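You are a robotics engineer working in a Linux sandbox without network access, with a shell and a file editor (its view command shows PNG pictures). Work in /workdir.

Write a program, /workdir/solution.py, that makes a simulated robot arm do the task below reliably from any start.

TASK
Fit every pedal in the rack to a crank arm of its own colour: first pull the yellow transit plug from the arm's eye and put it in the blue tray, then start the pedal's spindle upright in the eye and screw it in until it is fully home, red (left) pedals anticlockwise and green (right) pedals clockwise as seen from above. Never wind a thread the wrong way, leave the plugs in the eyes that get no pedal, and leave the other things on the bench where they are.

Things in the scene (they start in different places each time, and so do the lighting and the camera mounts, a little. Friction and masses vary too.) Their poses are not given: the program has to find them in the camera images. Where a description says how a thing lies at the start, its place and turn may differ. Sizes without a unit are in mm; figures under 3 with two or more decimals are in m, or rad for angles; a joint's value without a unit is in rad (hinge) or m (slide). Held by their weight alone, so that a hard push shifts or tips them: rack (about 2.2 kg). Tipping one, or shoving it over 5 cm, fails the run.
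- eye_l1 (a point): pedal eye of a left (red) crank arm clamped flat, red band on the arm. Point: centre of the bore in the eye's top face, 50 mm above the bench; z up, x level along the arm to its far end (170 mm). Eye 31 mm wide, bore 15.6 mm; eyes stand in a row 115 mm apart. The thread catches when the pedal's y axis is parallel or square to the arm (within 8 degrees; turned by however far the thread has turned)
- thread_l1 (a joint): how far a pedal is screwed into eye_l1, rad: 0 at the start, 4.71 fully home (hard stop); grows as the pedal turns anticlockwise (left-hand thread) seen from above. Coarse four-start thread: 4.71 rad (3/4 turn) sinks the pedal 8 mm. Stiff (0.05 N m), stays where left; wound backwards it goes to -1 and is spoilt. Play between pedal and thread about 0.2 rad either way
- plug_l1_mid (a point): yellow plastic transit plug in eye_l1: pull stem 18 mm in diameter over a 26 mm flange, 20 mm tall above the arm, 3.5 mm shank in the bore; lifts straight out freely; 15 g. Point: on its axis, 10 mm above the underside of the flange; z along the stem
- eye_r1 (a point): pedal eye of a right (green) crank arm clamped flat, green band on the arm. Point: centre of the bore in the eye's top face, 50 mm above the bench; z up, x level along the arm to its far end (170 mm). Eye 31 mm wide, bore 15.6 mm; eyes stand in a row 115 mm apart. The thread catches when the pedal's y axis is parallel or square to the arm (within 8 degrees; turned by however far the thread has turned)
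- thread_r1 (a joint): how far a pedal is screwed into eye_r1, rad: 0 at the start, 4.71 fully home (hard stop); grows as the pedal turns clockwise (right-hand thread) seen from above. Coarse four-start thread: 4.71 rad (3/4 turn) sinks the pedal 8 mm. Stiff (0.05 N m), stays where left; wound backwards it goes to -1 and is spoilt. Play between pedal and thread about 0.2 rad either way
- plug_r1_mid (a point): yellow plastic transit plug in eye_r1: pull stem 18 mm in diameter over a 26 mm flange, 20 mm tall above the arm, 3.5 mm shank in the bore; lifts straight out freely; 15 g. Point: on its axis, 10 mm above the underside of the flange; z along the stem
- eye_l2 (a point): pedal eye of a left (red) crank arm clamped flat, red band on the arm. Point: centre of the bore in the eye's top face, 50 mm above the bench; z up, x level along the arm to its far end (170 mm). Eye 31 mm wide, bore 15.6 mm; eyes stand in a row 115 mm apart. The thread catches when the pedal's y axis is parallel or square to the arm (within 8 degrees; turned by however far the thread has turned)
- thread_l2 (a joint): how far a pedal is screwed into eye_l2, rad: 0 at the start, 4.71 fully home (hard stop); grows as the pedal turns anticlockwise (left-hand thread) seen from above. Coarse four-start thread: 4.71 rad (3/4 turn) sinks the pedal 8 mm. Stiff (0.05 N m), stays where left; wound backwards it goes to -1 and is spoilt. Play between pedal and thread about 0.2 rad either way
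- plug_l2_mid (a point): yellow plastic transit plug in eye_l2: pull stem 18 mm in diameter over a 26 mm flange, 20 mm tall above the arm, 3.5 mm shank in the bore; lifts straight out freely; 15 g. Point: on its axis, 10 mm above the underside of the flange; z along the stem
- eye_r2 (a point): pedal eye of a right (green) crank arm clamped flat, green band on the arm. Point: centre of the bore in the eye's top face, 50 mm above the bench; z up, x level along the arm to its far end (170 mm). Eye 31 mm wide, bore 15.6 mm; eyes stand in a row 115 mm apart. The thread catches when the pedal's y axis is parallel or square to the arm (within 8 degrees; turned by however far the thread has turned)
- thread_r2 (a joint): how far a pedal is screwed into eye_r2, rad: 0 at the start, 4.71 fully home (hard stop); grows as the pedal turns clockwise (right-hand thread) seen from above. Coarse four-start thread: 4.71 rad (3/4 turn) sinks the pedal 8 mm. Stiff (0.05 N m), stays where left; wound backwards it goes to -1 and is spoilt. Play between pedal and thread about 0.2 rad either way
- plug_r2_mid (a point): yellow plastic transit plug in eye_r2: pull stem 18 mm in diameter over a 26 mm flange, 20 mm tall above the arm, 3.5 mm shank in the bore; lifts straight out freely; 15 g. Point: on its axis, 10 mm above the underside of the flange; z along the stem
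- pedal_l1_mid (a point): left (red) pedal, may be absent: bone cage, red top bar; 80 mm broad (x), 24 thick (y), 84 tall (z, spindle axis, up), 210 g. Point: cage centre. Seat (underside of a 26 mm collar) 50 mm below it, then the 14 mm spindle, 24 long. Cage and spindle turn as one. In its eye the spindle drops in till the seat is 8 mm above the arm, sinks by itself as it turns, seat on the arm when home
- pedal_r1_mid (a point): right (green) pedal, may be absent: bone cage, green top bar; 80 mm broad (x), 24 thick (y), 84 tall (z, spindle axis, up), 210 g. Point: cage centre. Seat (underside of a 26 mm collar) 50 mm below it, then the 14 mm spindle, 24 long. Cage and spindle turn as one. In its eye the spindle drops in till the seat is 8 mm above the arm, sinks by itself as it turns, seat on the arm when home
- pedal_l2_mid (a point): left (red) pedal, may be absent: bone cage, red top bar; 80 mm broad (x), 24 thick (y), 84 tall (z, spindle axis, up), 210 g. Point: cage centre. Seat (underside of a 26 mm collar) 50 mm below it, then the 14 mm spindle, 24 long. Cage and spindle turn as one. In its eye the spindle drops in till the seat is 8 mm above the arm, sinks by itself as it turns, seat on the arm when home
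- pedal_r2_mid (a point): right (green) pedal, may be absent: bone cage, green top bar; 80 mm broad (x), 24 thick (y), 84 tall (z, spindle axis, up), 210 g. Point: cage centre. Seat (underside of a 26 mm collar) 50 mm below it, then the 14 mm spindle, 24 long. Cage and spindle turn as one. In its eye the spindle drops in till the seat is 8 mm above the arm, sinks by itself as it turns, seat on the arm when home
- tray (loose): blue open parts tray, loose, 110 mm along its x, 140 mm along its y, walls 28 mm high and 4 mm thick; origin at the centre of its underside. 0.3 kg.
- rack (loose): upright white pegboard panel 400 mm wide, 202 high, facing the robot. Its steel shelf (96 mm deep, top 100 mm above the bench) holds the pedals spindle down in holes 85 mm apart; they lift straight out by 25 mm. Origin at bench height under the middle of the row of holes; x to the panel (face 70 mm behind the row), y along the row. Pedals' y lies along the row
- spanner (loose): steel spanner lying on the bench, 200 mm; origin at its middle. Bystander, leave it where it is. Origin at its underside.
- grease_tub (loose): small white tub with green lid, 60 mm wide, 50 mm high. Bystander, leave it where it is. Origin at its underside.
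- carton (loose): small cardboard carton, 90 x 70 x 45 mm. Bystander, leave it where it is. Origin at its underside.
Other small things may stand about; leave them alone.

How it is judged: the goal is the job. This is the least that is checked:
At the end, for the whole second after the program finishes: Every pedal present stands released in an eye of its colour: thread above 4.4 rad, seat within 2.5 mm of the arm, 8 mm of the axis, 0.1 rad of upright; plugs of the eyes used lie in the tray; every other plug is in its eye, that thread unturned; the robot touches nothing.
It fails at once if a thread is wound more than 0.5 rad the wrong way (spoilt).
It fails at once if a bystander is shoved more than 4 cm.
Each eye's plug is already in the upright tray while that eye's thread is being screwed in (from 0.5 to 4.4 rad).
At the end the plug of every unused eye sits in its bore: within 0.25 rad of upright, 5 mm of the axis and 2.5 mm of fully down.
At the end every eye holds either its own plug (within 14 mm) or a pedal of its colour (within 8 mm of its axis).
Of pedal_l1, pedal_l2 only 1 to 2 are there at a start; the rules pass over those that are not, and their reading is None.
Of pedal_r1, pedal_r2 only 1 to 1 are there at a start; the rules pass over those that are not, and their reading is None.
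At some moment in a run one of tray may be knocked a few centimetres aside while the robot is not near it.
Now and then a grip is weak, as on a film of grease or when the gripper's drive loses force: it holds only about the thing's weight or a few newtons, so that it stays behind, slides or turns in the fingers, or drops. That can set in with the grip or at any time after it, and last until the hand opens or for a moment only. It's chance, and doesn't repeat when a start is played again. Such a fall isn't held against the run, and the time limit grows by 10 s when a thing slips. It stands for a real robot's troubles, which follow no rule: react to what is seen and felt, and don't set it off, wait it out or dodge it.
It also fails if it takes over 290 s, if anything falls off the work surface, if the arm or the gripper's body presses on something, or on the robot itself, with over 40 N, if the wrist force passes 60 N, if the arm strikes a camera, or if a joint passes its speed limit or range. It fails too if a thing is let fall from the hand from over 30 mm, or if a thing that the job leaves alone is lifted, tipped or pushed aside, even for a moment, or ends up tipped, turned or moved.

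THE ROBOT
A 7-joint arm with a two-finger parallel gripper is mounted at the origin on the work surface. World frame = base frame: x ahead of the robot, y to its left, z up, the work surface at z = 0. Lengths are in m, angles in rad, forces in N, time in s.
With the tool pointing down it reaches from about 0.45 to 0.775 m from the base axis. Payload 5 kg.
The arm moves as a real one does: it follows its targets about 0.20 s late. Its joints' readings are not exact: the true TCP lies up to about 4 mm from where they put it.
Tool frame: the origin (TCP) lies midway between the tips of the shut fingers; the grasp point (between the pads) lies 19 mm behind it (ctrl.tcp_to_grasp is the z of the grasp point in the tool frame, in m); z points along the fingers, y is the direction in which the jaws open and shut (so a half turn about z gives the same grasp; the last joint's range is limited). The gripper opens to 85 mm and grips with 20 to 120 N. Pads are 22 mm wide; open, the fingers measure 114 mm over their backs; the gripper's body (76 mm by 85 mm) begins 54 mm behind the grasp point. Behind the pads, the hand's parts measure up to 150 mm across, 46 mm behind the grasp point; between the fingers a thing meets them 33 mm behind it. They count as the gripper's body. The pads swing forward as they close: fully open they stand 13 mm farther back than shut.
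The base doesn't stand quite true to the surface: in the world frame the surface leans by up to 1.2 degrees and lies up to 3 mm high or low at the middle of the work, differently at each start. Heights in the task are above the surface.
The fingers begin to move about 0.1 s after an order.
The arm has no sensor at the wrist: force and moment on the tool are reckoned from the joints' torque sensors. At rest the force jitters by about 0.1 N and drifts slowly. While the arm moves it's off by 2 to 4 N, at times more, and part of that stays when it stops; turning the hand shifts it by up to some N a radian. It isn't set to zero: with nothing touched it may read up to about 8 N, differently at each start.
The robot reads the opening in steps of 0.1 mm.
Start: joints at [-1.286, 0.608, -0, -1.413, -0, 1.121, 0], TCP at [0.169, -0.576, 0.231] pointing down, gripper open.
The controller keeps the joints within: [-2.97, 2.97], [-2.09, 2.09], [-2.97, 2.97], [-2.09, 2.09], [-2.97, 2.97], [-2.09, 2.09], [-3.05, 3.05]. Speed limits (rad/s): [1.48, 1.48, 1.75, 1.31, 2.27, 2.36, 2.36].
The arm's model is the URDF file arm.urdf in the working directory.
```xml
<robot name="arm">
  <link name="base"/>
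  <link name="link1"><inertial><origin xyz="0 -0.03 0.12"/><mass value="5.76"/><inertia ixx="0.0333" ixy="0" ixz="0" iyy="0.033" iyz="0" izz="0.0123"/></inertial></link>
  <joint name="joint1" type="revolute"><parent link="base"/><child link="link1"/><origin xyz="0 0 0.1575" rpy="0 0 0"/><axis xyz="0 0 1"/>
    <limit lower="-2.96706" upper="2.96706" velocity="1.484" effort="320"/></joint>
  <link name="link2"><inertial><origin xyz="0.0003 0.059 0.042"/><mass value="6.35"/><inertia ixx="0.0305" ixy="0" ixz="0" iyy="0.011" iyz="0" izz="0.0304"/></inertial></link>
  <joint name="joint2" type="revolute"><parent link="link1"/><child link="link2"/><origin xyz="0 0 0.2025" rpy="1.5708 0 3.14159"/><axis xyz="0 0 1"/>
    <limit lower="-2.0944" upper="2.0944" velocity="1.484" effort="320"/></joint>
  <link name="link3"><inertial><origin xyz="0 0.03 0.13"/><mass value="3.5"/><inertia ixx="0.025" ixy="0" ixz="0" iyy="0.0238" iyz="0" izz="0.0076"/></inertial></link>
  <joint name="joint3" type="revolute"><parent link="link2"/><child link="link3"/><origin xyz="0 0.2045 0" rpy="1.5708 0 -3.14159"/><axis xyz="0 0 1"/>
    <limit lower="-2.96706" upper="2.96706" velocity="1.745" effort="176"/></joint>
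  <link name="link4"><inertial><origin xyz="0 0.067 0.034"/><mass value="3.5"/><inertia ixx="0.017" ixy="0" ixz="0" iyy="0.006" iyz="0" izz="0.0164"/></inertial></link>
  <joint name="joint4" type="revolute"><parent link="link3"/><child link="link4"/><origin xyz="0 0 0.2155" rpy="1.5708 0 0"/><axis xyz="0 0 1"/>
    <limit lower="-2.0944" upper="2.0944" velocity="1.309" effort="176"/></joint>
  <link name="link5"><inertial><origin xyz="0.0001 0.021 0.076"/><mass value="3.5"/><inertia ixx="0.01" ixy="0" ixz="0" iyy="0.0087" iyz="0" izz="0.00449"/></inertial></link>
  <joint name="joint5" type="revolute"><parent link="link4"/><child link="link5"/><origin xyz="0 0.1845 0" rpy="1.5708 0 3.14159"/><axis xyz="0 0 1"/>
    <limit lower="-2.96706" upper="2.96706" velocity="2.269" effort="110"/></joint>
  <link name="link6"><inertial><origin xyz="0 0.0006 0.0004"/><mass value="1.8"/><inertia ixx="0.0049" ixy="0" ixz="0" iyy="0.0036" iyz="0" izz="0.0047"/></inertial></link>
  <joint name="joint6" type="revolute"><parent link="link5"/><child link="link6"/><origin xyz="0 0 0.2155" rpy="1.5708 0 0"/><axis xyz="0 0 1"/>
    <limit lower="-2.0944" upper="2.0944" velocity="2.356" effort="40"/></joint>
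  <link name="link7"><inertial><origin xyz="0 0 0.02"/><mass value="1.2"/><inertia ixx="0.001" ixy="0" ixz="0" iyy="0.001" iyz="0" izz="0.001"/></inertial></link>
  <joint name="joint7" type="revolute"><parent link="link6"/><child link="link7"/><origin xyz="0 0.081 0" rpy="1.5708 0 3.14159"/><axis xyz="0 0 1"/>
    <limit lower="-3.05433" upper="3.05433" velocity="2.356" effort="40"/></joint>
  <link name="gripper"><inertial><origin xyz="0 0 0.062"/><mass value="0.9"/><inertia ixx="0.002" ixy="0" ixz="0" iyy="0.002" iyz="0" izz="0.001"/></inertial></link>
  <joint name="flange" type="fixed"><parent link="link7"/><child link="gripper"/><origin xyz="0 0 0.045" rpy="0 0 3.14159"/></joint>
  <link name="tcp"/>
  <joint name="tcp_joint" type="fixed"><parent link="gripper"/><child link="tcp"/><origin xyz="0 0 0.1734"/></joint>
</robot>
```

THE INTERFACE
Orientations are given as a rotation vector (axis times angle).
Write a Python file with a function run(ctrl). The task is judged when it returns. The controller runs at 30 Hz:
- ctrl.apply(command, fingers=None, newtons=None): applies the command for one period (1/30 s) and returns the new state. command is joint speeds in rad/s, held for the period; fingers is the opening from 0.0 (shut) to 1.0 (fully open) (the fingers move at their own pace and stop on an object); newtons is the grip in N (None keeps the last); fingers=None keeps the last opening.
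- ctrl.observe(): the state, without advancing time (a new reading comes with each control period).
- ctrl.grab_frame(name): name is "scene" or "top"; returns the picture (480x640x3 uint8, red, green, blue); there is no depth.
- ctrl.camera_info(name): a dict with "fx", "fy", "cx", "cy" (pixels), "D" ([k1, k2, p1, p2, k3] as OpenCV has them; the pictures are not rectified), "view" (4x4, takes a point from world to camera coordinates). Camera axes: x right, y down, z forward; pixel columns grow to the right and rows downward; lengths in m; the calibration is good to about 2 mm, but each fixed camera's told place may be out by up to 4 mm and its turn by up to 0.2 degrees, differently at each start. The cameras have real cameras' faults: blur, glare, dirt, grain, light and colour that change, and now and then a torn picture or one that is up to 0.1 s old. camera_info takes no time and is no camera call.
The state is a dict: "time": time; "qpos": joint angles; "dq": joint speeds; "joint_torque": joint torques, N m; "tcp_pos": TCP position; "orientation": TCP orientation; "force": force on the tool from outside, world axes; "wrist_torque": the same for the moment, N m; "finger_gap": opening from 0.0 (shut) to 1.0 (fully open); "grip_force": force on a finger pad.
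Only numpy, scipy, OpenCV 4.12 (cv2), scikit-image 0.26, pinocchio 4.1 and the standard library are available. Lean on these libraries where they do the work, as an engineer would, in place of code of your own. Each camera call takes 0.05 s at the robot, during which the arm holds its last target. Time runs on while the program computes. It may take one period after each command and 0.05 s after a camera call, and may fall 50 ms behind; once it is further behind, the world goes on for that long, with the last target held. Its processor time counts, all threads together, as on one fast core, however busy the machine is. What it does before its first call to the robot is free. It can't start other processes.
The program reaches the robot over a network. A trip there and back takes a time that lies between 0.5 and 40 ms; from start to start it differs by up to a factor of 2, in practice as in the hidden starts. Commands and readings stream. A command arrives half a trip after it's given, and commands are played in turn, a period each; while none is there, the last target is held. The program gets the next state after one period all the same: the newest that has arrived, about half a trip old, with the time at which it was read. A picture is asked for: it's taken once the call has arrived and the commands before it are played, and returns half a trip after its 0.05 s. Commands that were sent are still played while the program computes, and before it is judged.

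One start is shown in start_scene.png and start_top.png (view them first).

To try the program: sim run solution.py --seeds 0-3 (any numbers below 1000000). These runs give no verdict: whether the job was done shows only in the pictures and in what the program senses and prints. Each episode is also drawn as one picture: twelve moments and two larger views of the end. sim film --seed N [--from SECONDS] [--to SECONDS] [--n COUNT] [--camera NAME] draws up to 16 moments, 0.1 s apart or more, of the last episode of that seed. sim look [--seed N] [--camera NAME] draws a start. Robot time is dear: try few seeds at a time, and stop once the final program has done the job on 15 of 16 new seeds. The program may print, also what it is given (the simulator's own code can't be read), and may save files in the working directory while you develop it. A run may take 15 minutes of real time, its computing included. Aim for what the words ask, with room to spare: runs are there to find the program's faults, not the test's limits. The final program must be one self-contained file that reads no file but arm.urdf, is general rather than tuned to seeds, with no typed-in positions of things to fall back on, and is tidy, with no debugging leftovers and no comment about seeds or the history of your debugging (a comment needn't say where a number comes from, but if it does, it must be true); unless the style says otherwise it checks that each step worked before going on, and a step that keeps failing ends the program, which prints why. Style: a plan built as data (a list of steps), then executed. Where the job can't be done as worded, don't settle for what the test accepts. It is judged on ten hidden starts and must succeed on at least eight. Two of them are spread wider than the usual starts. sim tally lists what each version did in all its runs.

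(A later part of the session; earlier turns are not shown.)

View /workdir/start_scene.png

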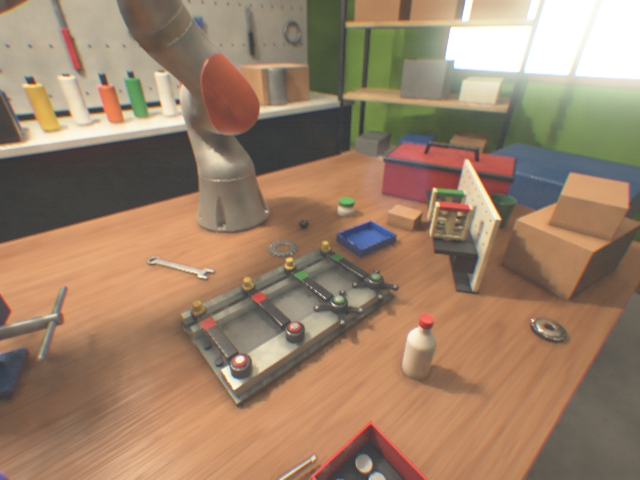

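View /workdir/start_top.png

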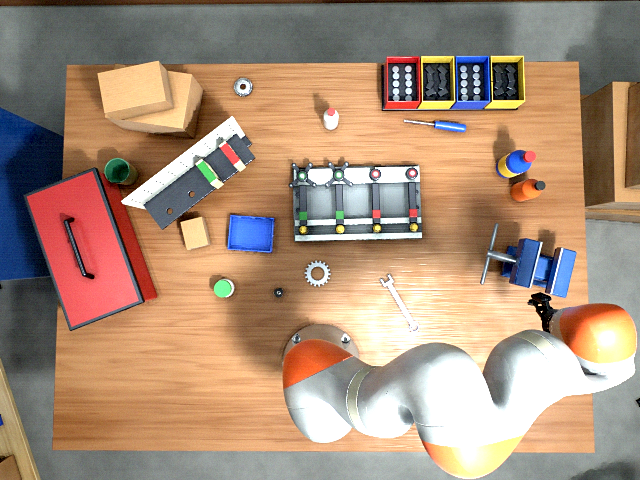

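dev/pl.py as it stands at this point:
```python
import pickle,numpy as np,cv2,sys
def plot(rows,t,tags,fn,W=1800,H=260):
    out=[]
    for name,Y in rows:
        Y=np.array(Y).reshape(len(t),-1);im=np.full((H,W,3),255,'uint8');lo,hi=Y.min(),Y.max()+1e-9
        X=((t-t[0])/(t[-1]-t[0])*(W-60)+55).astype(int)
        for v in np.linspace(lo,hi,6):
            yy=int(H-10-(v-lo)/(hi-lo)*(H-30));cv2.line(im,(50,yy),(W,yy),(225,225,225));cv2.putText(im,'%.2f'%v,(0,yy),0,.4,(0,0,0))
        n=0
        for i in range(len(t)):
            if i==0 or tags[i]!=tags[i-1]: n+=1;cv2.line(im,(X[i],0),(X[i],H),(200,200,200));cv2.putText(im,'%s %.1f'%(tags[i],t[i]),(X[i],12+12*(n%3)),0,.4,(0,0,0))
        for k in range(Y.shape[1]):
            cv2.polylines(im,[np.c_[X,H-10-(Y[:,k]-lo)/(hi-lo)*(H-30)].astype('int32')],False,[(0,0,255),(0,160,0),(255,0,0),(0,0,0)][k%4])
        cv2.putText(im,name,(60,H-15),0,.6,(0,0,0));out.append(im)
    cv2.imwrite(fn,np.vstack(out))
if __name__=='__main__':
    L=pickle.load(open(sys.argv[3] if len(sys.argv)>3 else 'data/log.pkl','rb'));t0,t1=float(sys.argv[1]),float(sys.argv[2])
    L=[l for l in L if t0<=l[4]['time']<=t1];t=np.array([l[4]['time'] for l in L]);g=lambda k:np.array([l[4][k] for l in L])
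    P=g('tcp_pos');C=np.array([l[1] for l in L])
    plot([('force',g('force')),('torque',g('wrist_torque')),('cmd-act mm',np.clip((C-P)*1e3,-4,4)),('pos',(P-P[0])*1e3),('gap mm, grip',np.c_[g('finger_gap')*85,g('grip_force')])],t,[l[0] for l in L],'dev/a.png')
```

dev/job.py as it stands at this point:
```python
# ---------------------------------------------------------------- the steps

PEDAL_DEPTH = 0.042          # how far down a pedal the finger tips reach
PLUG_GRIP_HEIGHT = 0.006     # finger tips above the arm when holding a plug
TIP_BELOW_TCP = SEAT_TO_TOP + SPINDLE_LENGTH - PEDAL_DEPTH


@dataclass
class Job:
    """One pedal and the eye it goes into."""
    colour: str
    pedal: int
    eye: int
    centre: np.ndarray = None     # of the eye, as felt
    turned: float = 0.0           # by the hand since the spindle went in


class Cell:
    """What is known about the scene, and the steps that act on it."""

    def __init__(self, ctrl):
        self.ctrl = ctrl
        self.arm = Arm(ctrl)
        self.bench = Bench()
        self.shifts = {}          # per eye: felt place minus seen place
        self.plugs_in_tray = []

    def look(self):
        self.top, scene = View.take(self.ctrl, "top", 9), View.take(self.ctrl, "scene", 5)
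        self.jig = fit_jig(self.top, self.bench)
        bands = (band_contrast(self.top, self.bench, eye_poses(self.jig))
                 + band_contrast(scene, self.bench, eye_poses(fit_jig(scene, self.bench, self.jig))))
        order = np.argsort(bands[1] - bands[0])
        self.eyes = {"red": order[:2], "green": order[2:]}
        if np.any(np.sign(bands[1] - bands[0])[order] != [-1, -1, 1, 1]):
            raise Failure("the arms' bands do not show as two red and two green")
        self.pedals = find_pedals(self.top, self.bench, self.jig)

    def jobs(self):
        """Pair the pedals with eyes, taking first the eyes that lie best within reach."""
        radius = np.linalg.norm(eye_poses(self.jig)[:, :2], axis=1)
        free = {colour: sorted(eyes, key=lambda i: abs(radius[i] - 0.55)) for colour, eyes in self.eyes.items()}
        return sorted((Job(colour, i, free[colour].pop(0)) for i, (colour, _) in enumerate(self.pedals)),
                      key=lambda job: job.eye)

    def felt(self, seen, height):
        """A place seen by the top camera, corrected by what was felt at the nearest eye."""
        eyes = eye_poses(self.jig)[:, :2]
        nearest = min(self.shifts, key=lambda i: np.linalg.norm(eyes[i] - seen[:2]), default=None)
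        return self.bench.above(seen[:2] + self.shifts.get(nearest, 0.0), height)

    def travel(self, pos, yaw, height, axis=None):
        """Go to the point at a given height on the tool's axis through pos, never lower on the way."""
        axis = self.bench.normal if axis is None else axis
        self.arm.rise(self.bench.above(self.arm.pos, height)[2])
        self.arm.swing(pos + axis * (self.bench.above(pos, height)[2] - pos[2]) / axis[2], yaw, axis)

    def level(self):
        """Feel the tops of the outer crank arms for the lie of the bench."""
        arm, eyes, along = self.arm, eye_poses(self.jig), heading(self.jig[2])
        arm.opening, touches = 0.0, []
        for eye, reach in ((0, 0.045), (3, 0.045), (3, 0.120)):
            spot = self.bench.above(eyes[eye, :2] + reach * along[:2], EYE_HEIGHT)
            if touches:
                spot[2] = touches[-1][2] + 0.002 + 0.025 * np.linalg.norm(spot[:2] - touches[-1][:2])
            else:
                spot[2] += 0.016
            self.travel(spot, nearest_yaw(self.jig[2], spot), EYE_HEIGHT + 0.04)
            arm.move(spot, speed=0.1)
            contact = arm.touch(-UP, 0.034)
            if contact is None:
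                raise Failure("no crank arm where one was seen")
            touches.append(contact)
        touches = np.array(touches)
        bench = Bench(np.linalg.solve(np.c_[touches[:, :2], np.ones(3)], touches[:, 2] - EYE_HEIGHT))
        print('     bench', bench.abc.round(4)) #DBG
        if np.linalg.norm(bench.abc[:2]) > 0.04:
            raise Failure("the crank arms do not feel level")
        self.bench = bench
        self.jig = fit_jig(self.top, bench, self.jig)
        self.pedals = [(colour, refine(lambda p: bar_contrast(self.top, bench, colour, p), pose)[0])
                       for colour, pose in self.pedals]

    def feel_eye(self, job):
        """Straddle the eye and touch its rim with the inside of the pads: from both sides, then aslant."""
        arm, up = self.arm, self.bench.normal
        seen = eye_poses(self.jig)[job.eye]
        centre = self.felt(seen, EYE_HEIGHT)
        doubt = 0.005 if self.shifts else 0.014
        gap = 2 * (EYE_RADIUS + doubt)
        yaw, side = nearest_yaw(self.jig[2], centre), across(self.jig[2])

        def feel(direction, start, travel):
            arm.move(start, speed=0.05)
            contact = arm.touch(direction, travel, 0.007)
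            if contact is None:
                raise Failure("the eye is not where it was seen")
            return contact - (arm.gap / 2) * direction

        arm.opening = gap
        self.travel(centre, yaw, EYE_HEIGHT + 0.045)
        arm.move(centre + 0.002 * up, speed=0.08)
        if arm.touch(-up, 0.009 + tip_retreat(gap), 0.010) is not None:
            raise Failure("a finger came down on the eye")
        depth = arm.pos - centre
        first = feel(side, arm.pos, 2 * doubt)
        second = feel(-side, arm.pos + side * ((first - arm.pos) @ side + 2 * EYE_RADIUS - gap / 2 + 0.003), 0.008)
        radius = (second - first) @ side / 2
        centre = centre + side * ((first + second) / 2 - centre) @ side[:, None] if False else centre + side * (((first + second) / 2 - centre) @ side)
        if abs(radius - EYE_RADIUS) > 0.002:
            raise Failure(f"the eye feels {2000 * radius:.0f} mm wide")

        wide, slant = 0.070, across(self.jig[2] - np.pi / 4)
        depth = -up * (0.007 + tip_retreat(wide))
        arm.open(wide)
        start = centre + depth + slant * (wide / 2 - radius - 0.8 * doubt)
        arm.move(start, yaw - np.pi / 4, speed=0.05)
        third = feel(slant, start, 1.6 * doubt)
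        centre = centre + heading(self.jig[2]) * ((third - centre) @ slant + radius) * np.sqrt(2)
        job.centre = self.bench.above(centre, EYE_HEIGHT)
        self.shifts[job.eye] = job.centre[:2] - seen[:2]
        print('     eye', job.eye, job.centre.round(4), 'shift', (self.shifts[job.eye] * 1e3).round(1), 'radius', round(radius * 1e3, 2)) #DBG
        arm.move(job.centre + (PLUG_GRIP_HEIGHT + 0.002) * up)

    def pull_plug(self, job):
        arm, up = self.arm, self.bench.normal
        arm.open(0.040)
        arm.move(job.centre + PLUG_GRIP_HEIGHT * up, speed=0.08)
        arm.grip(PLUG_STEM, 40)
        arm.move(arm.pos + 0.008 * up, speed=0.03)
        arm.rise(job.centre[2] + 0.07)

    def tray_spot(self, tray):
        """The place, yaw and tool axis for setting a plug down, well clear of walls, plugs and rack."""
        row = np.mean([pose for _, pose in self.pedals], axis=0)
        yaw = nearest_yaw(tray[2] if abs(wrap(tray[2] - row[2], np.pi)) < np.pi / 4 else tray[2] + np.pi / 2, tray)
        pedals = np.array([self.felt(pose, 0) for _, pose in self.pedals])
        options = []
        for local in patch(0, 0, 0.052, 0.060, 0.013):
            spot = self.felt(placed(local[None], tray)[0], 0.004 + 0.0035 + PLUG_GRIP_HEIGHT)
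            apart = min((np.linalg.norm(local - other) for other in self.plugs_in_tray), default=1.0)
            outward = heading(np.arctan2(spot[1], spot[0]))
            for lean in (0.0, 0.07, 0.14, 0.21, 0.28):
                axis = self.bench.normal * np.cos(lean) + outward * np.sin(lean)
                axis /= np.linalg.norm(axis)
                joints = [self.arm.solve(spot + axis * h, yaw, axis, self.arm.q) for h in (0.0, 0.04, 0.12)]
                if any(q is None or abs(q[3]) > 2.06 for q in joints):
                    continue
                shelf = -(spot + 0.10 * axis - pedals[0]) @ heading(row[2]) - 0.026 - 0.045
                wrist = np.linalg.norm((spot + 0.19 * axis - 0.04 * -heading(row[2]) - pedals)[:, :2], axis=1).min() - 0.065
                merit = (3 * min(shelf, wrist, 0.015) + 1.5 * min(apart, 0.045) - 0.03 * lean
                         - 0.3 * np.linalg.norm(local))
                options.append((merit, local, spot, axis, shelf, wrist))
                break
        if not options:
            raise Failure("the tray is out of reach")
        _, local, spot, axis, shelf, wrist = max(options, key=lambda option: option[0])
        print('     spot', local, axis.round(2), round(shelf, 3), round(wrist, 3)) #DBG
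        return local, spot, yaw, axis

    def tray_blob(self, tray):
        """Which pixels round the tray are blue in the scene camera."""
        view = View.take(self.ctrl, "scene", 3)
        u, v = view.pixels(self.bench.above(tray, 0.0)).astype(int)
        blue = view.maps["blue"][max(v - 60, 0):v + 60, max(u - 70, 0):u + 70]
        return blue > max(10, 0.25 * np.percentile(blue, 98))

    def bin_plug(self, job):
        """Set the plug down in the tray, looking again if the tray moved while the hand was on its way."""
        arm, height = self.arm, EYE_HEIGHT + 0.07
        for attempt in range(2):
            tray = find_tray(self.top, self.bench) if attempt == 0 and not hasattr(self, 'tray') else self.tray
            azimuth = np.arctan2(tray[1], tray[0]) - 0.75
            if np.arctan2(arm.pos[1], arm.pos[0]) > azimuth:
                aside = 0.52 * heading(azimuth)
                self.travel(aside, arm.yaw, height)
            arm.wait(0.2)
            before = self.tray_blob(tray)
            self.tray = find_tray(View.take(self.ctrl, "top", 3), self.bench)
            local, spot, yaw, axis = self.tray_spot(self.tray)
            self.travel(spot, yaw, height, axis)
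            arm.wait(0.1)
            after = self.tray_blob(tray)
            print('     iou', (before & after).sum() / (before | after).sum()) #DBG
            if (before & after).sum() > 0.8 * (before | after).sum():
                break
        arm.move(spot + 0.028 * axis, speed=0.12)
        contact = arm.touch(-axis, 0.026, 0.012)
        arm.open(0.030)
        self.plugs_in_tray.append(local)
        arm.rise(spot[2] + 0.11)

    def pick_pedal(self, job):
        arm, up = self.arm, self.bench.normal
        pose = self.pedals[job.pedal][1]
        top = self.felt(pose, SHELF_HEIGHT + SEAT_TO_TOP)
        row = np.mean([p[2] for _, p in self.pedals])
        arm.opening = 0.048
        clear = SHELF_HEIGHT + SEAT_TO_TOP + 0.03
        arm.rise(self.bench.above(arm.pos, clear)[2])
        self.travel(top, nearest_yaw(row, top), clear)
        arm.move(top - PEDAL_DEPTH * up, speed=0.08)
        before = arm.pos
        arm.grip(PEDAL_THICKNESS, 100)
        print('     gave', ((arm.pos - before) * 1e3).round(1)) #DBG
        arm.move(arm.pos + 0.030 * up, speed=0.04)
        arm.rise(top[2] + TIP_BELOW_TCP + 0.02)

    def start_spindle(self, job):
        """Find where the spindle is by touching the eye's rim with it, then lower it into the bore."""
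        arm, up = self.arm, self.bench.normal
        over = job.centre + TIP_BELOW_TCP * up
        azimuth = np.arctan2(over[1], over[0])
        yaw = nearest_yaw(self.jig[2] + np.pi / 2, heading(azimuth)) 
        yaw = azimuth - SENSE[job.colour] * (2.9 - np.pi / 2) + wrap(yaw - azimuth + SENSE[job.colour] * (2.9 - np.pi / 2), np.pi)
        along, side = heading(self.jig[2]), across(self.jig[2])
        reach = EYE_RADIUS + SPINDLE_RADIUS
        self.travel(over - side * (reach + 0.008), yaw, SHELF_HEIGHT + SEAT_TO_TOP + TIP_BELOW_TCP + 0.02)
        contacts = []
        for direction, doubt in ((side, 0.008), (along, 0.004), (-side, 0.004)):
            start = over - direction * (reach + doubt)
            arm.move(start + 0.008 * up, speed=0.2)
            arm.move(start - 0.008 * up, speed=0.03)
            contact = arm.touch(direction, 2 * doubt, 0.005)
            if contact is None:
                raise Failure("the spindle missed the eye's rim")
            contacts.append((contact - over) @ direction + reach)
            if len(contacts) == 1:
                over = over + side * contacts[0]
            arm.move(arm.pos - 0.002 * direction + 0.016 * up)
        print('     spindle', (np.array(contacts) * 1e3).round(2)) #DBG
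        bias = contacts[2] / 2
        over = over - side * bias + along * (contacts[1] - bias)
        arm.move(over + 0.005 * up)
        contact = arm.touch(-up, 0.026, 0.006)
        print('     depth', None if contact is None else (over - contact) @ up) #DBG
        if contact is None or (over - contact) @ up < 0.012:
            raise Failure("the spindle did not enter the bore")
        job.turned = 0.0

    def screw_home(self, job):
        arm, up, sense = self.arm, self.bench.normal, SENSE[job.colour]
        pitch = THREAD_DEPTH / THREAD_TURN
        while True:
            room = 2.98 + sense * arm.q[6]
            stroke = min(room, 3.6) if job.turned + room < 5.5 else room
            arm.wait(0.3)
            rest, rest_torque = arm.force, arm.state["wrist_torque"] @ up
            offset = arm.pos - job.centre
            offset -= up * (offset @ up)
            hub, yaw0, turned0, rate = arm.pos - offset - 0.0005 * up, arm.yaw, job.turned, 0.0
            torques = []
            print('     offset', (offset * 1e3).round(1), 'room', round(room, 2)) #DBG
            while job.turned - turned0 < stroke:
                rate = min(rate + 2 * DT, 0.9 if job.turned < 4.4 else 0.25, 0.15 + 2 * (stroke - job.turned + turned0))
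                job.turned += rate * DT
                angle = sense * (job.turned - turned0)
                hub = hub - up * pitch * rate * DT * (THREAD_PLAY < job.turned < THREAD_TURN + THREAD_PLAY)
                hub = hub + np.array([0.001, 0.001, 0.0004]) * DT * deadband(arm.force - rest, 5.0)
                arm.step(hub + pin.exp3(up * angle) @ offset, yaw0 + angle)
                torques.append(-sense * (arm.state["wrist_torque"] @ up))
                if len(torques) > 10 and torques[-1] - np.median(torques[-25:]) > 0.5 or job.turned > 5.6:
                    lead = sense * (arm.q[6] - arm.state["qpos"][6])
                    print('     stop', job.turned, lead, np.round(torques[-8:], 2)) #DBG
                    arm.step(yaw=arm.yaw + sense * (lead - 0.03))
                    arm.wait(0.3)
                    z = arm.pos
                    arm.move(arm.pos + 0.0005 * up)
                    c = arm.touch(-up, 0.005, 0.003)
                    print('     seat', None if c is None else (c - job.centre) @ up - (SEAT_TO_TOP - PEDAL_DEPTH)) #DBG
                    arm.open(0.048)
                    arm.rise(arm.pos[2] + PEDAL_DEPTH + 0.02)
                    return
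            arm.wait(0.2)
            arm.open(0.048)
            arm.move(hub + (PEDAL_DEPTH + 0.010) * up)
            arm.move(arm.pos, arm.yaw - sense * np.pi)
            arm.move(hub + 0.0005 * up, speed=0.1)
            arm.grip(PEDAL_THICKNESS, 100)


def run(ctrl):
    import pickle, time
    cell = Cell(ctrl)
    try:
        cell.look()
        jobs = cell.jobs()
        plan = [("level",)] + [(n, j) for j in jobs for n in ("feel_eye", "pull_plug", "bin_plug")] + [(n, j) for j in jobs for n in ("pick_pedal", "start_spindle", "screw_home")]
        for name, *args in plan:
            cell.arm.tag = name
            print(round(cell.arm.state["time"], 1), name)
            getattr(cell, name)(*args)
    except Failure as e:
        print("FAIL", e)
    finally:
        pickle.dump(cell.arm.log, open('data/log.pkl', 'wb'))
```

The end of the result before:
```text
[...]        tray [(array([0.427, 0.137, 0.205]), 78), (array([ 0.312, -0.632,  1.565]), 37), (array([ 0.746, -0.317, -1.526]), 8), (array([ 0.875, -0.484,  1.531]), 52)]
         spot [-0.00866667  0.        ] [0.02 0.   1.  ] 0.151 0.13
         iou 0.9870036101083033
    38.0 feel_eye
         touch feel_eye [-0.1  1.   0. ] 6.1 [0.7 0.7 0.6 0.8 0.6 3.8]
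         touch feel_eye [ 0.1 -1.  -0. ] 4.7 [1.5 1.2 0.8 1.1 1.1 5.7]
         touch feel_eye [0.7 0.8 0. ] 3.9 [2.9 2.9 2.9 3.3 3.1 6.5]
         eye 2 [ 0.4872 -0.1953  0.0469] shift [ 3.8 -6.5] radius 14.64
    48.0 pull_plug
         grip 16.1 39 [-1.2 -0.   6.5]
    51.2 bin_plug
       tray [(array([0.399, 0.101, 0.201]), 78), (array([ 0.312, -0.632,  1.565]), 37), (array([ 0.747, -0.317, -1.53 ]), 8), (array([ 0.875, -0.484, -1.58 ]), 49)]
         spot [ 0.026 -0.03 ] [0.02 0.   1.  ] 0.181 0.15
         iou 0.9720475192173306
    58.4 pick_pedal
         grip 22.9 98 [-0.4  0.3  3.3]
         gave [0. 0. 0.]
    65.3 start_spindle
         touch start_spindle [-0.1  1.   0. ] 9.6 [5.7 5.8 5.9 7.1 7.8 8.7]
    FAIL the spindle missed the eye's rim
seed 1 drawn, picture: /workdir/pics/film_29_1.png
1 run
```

```bash
cd /workdir; python3 dev/pl.py 58 80; sim film --seed 1 --from 62 --to 77 --n 12
```

View /workdir/dev/a.png

View /workdir/pics/film_29_1.png

```text
picture: /workdir/pics/part_0_1.png
```

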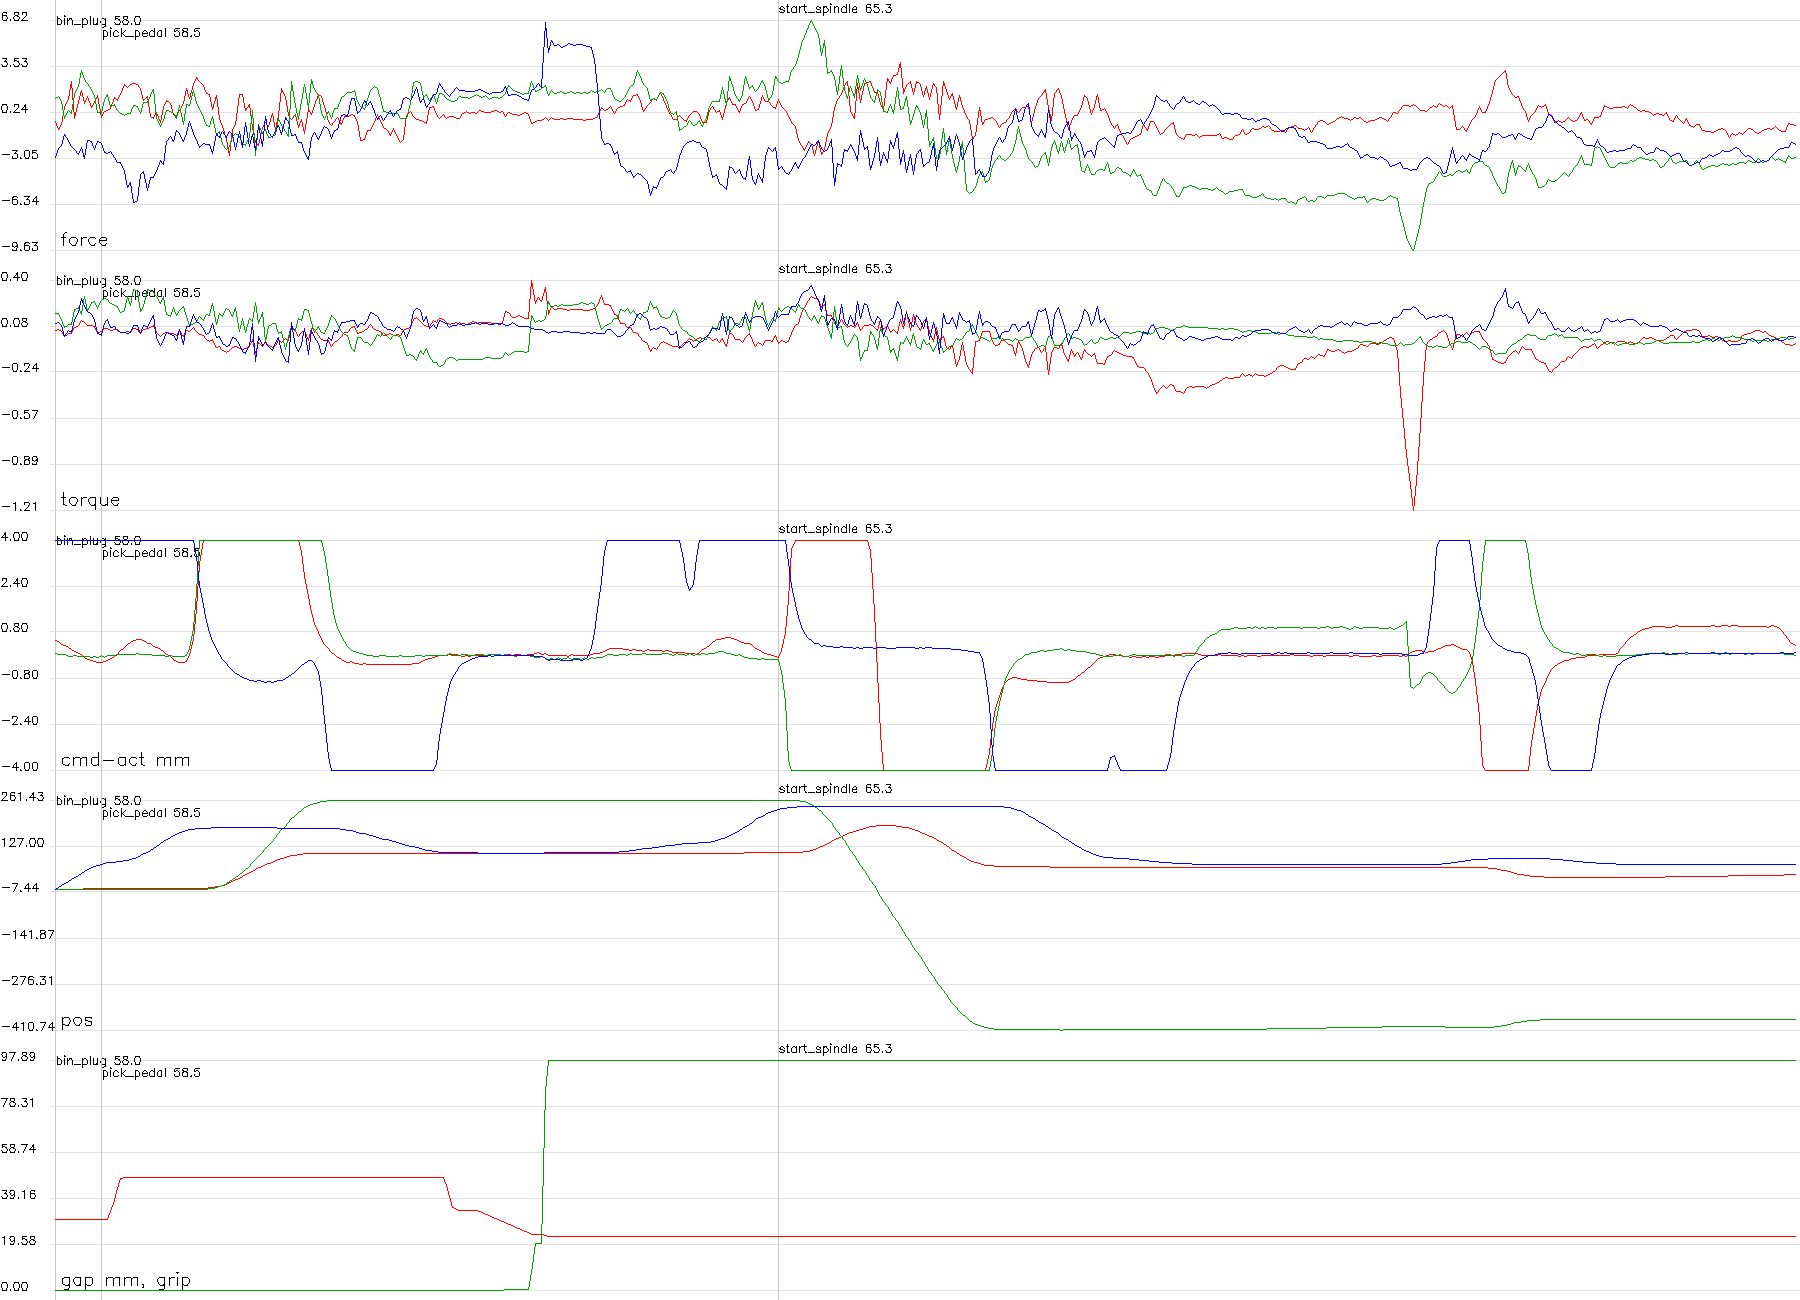

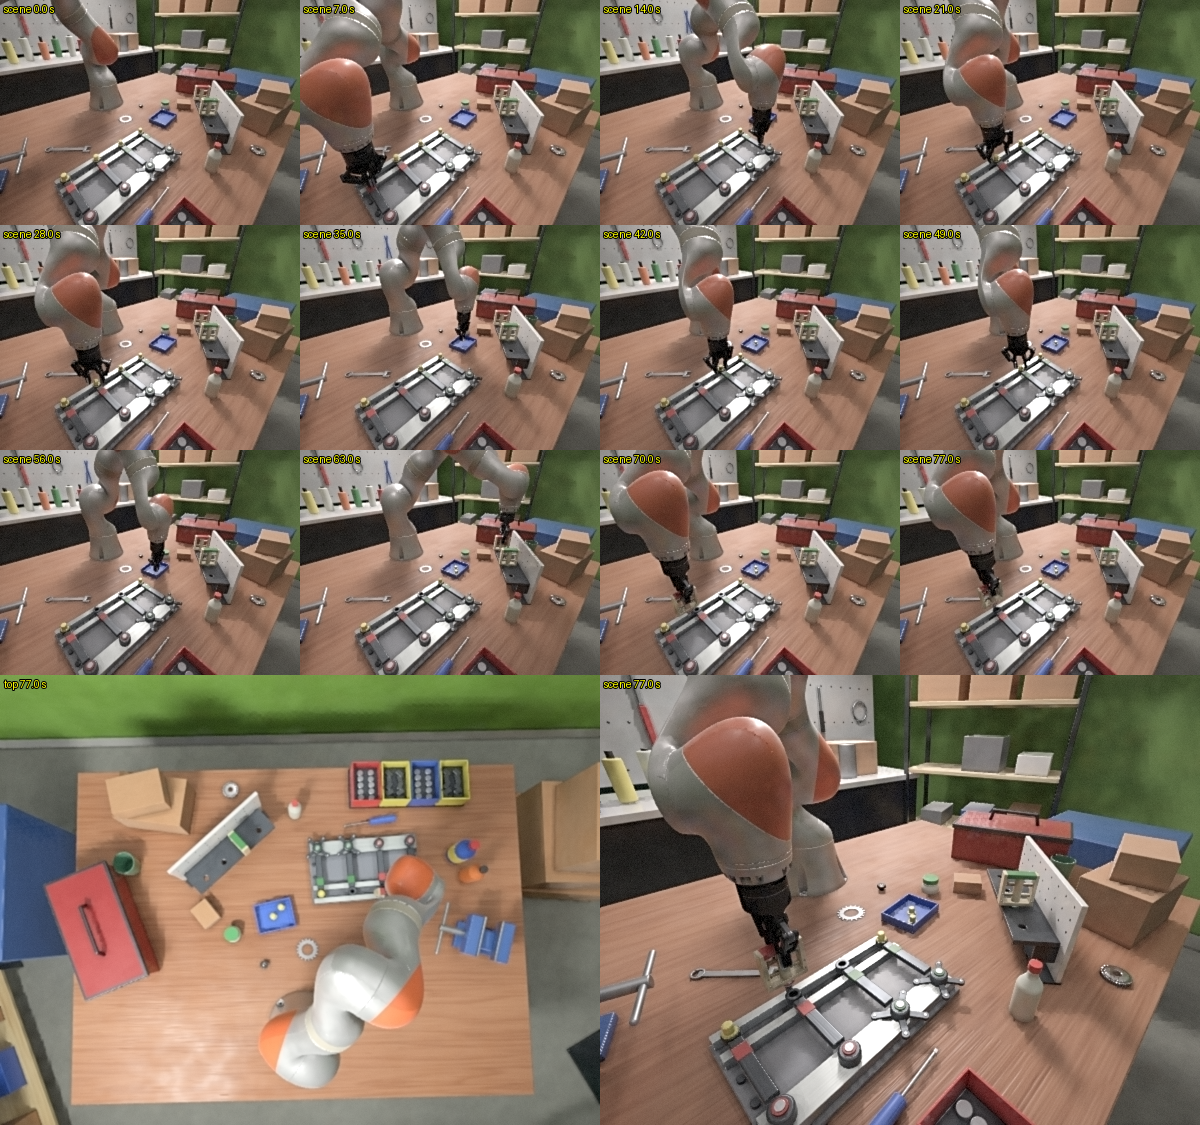

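```bash
cd /workdir; sed -e 's/jobs = cell.jobs()/jobs = cell.jobs()[:1]/; s/arm.touch(direction, 2 \* doubt, 0.005)/arm.touch(direction, 2 * doubt+.008, 0.005)/; s/start - 0.008 \* up, speed=0.03/start - 0.012 * up, speed=0.03/; s/0.002 \* direction + 0.016 \* up/0.002 * direction + 0.020 * up/' dev/job.py > dev/j2.py; cat dev/head.py dev/vis.py dev/arm.py dev/j2.py > dev/x.py; sim run dev/x.py --seeds 1;  python3 dev/pl.py 50 100
```

View /workdir/dev/a.png

```text
seed 1: ran (64.25 s, 0.48 s of it while the program computed)
  peaks (forces smoothed over 0.04 s; joint_speed as a share of its limit): {'wrist_N': 21.46, 'joint_speed': 0.62}
  printed:
       bars 97 [(151, 2)]
    0.0 level
         touch level [-0. -0. -1.] 19.8 [0.9 1.2 1.2 1.4 1.3 9.2]
         touch level [-0. -0. -1.] 10.7 [ 0.5  0.5  0.6  0.8  1.1 13.1]
         touch level [-0. -0. -1.] 5.1 [-1.  -1.  -0.8 -0.9 -0.6  9.2]
         bench [-0.0168 -0.0013  0.0047]
    15.1 feel_eye
         touch feel_eye [-0.1  1.   0. ] 7.8 [3.8 4.  3.8 4.1 4.5 5.6]
         touch feel_eye [ 0.1 -1.  -0. ] 4.6 [2.1 2.2 2.5 2.2 2.5 4.9]
         touch feel_eye [0.7 0.8 0. ] 14.1 [1.5 1.6 1.8 1.7 1.6 3. ]
         eye 1 [ 0.4951 -0.3103  0.0468] shift [ 4.3 -6.7] radius 14.72
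    27.7 pull_plug
         grip 16.1 39 [-1.   0.9  4.8]
    30.9 bin_plug
       tray [(array([0.427, 0.137, 0.204]), 79), (array([ 0.875, -0.483, -1.611]), 54), (array([ 0.316, -0.631,  1.114]), 33), (array([ 0.751, -0.317, -1.437]), 11)]
       tray [(array([0.427, 0.137, 0.205]), 78), (array([ 0.312, -0.632,  1.565]), 37), (array([ 0.747, -0.317, -1.527]), 8), (array([ 0.875, -0.483, -1.611]), 52)]
         spot [-0.00866667  0.        ] [0.02 0.   1.  ] 0.151 0.13
         iou 0.9834293948126801
    38.0 pick_pedal
         grip 22.9 97 [-1.2 -0.4  3.7]
         gave [-0.2  0.2  0. ]
    44.9 start_spindle
         touch start_spindle [-0.1  1.   0. ] 9.2 [6.  5.9 5.9 6.8 7.7 8.6]
         touch start_spindle [1.  0.1 0. ] 9.1 [3.7 3.6 3.6 4.9 6.  7. ]
         touch start_spindle [ 0.1 -1.  -0. ] 7.7 [-0.4 -0.   0.1  1.   2.   2.8]
         spindle [1.18 4.86 3.74]
         touch start_spindle [-0. -0. -1.] 9.4 [-1.  -0.8 -0.9 -1.3 -0.8  2.4]
         depth 0.004425446000361958
    FAIL the spindle did not enter the bore
seed 1 drawn, picture: /workdir/pics/film_30_1.png
1 run
```

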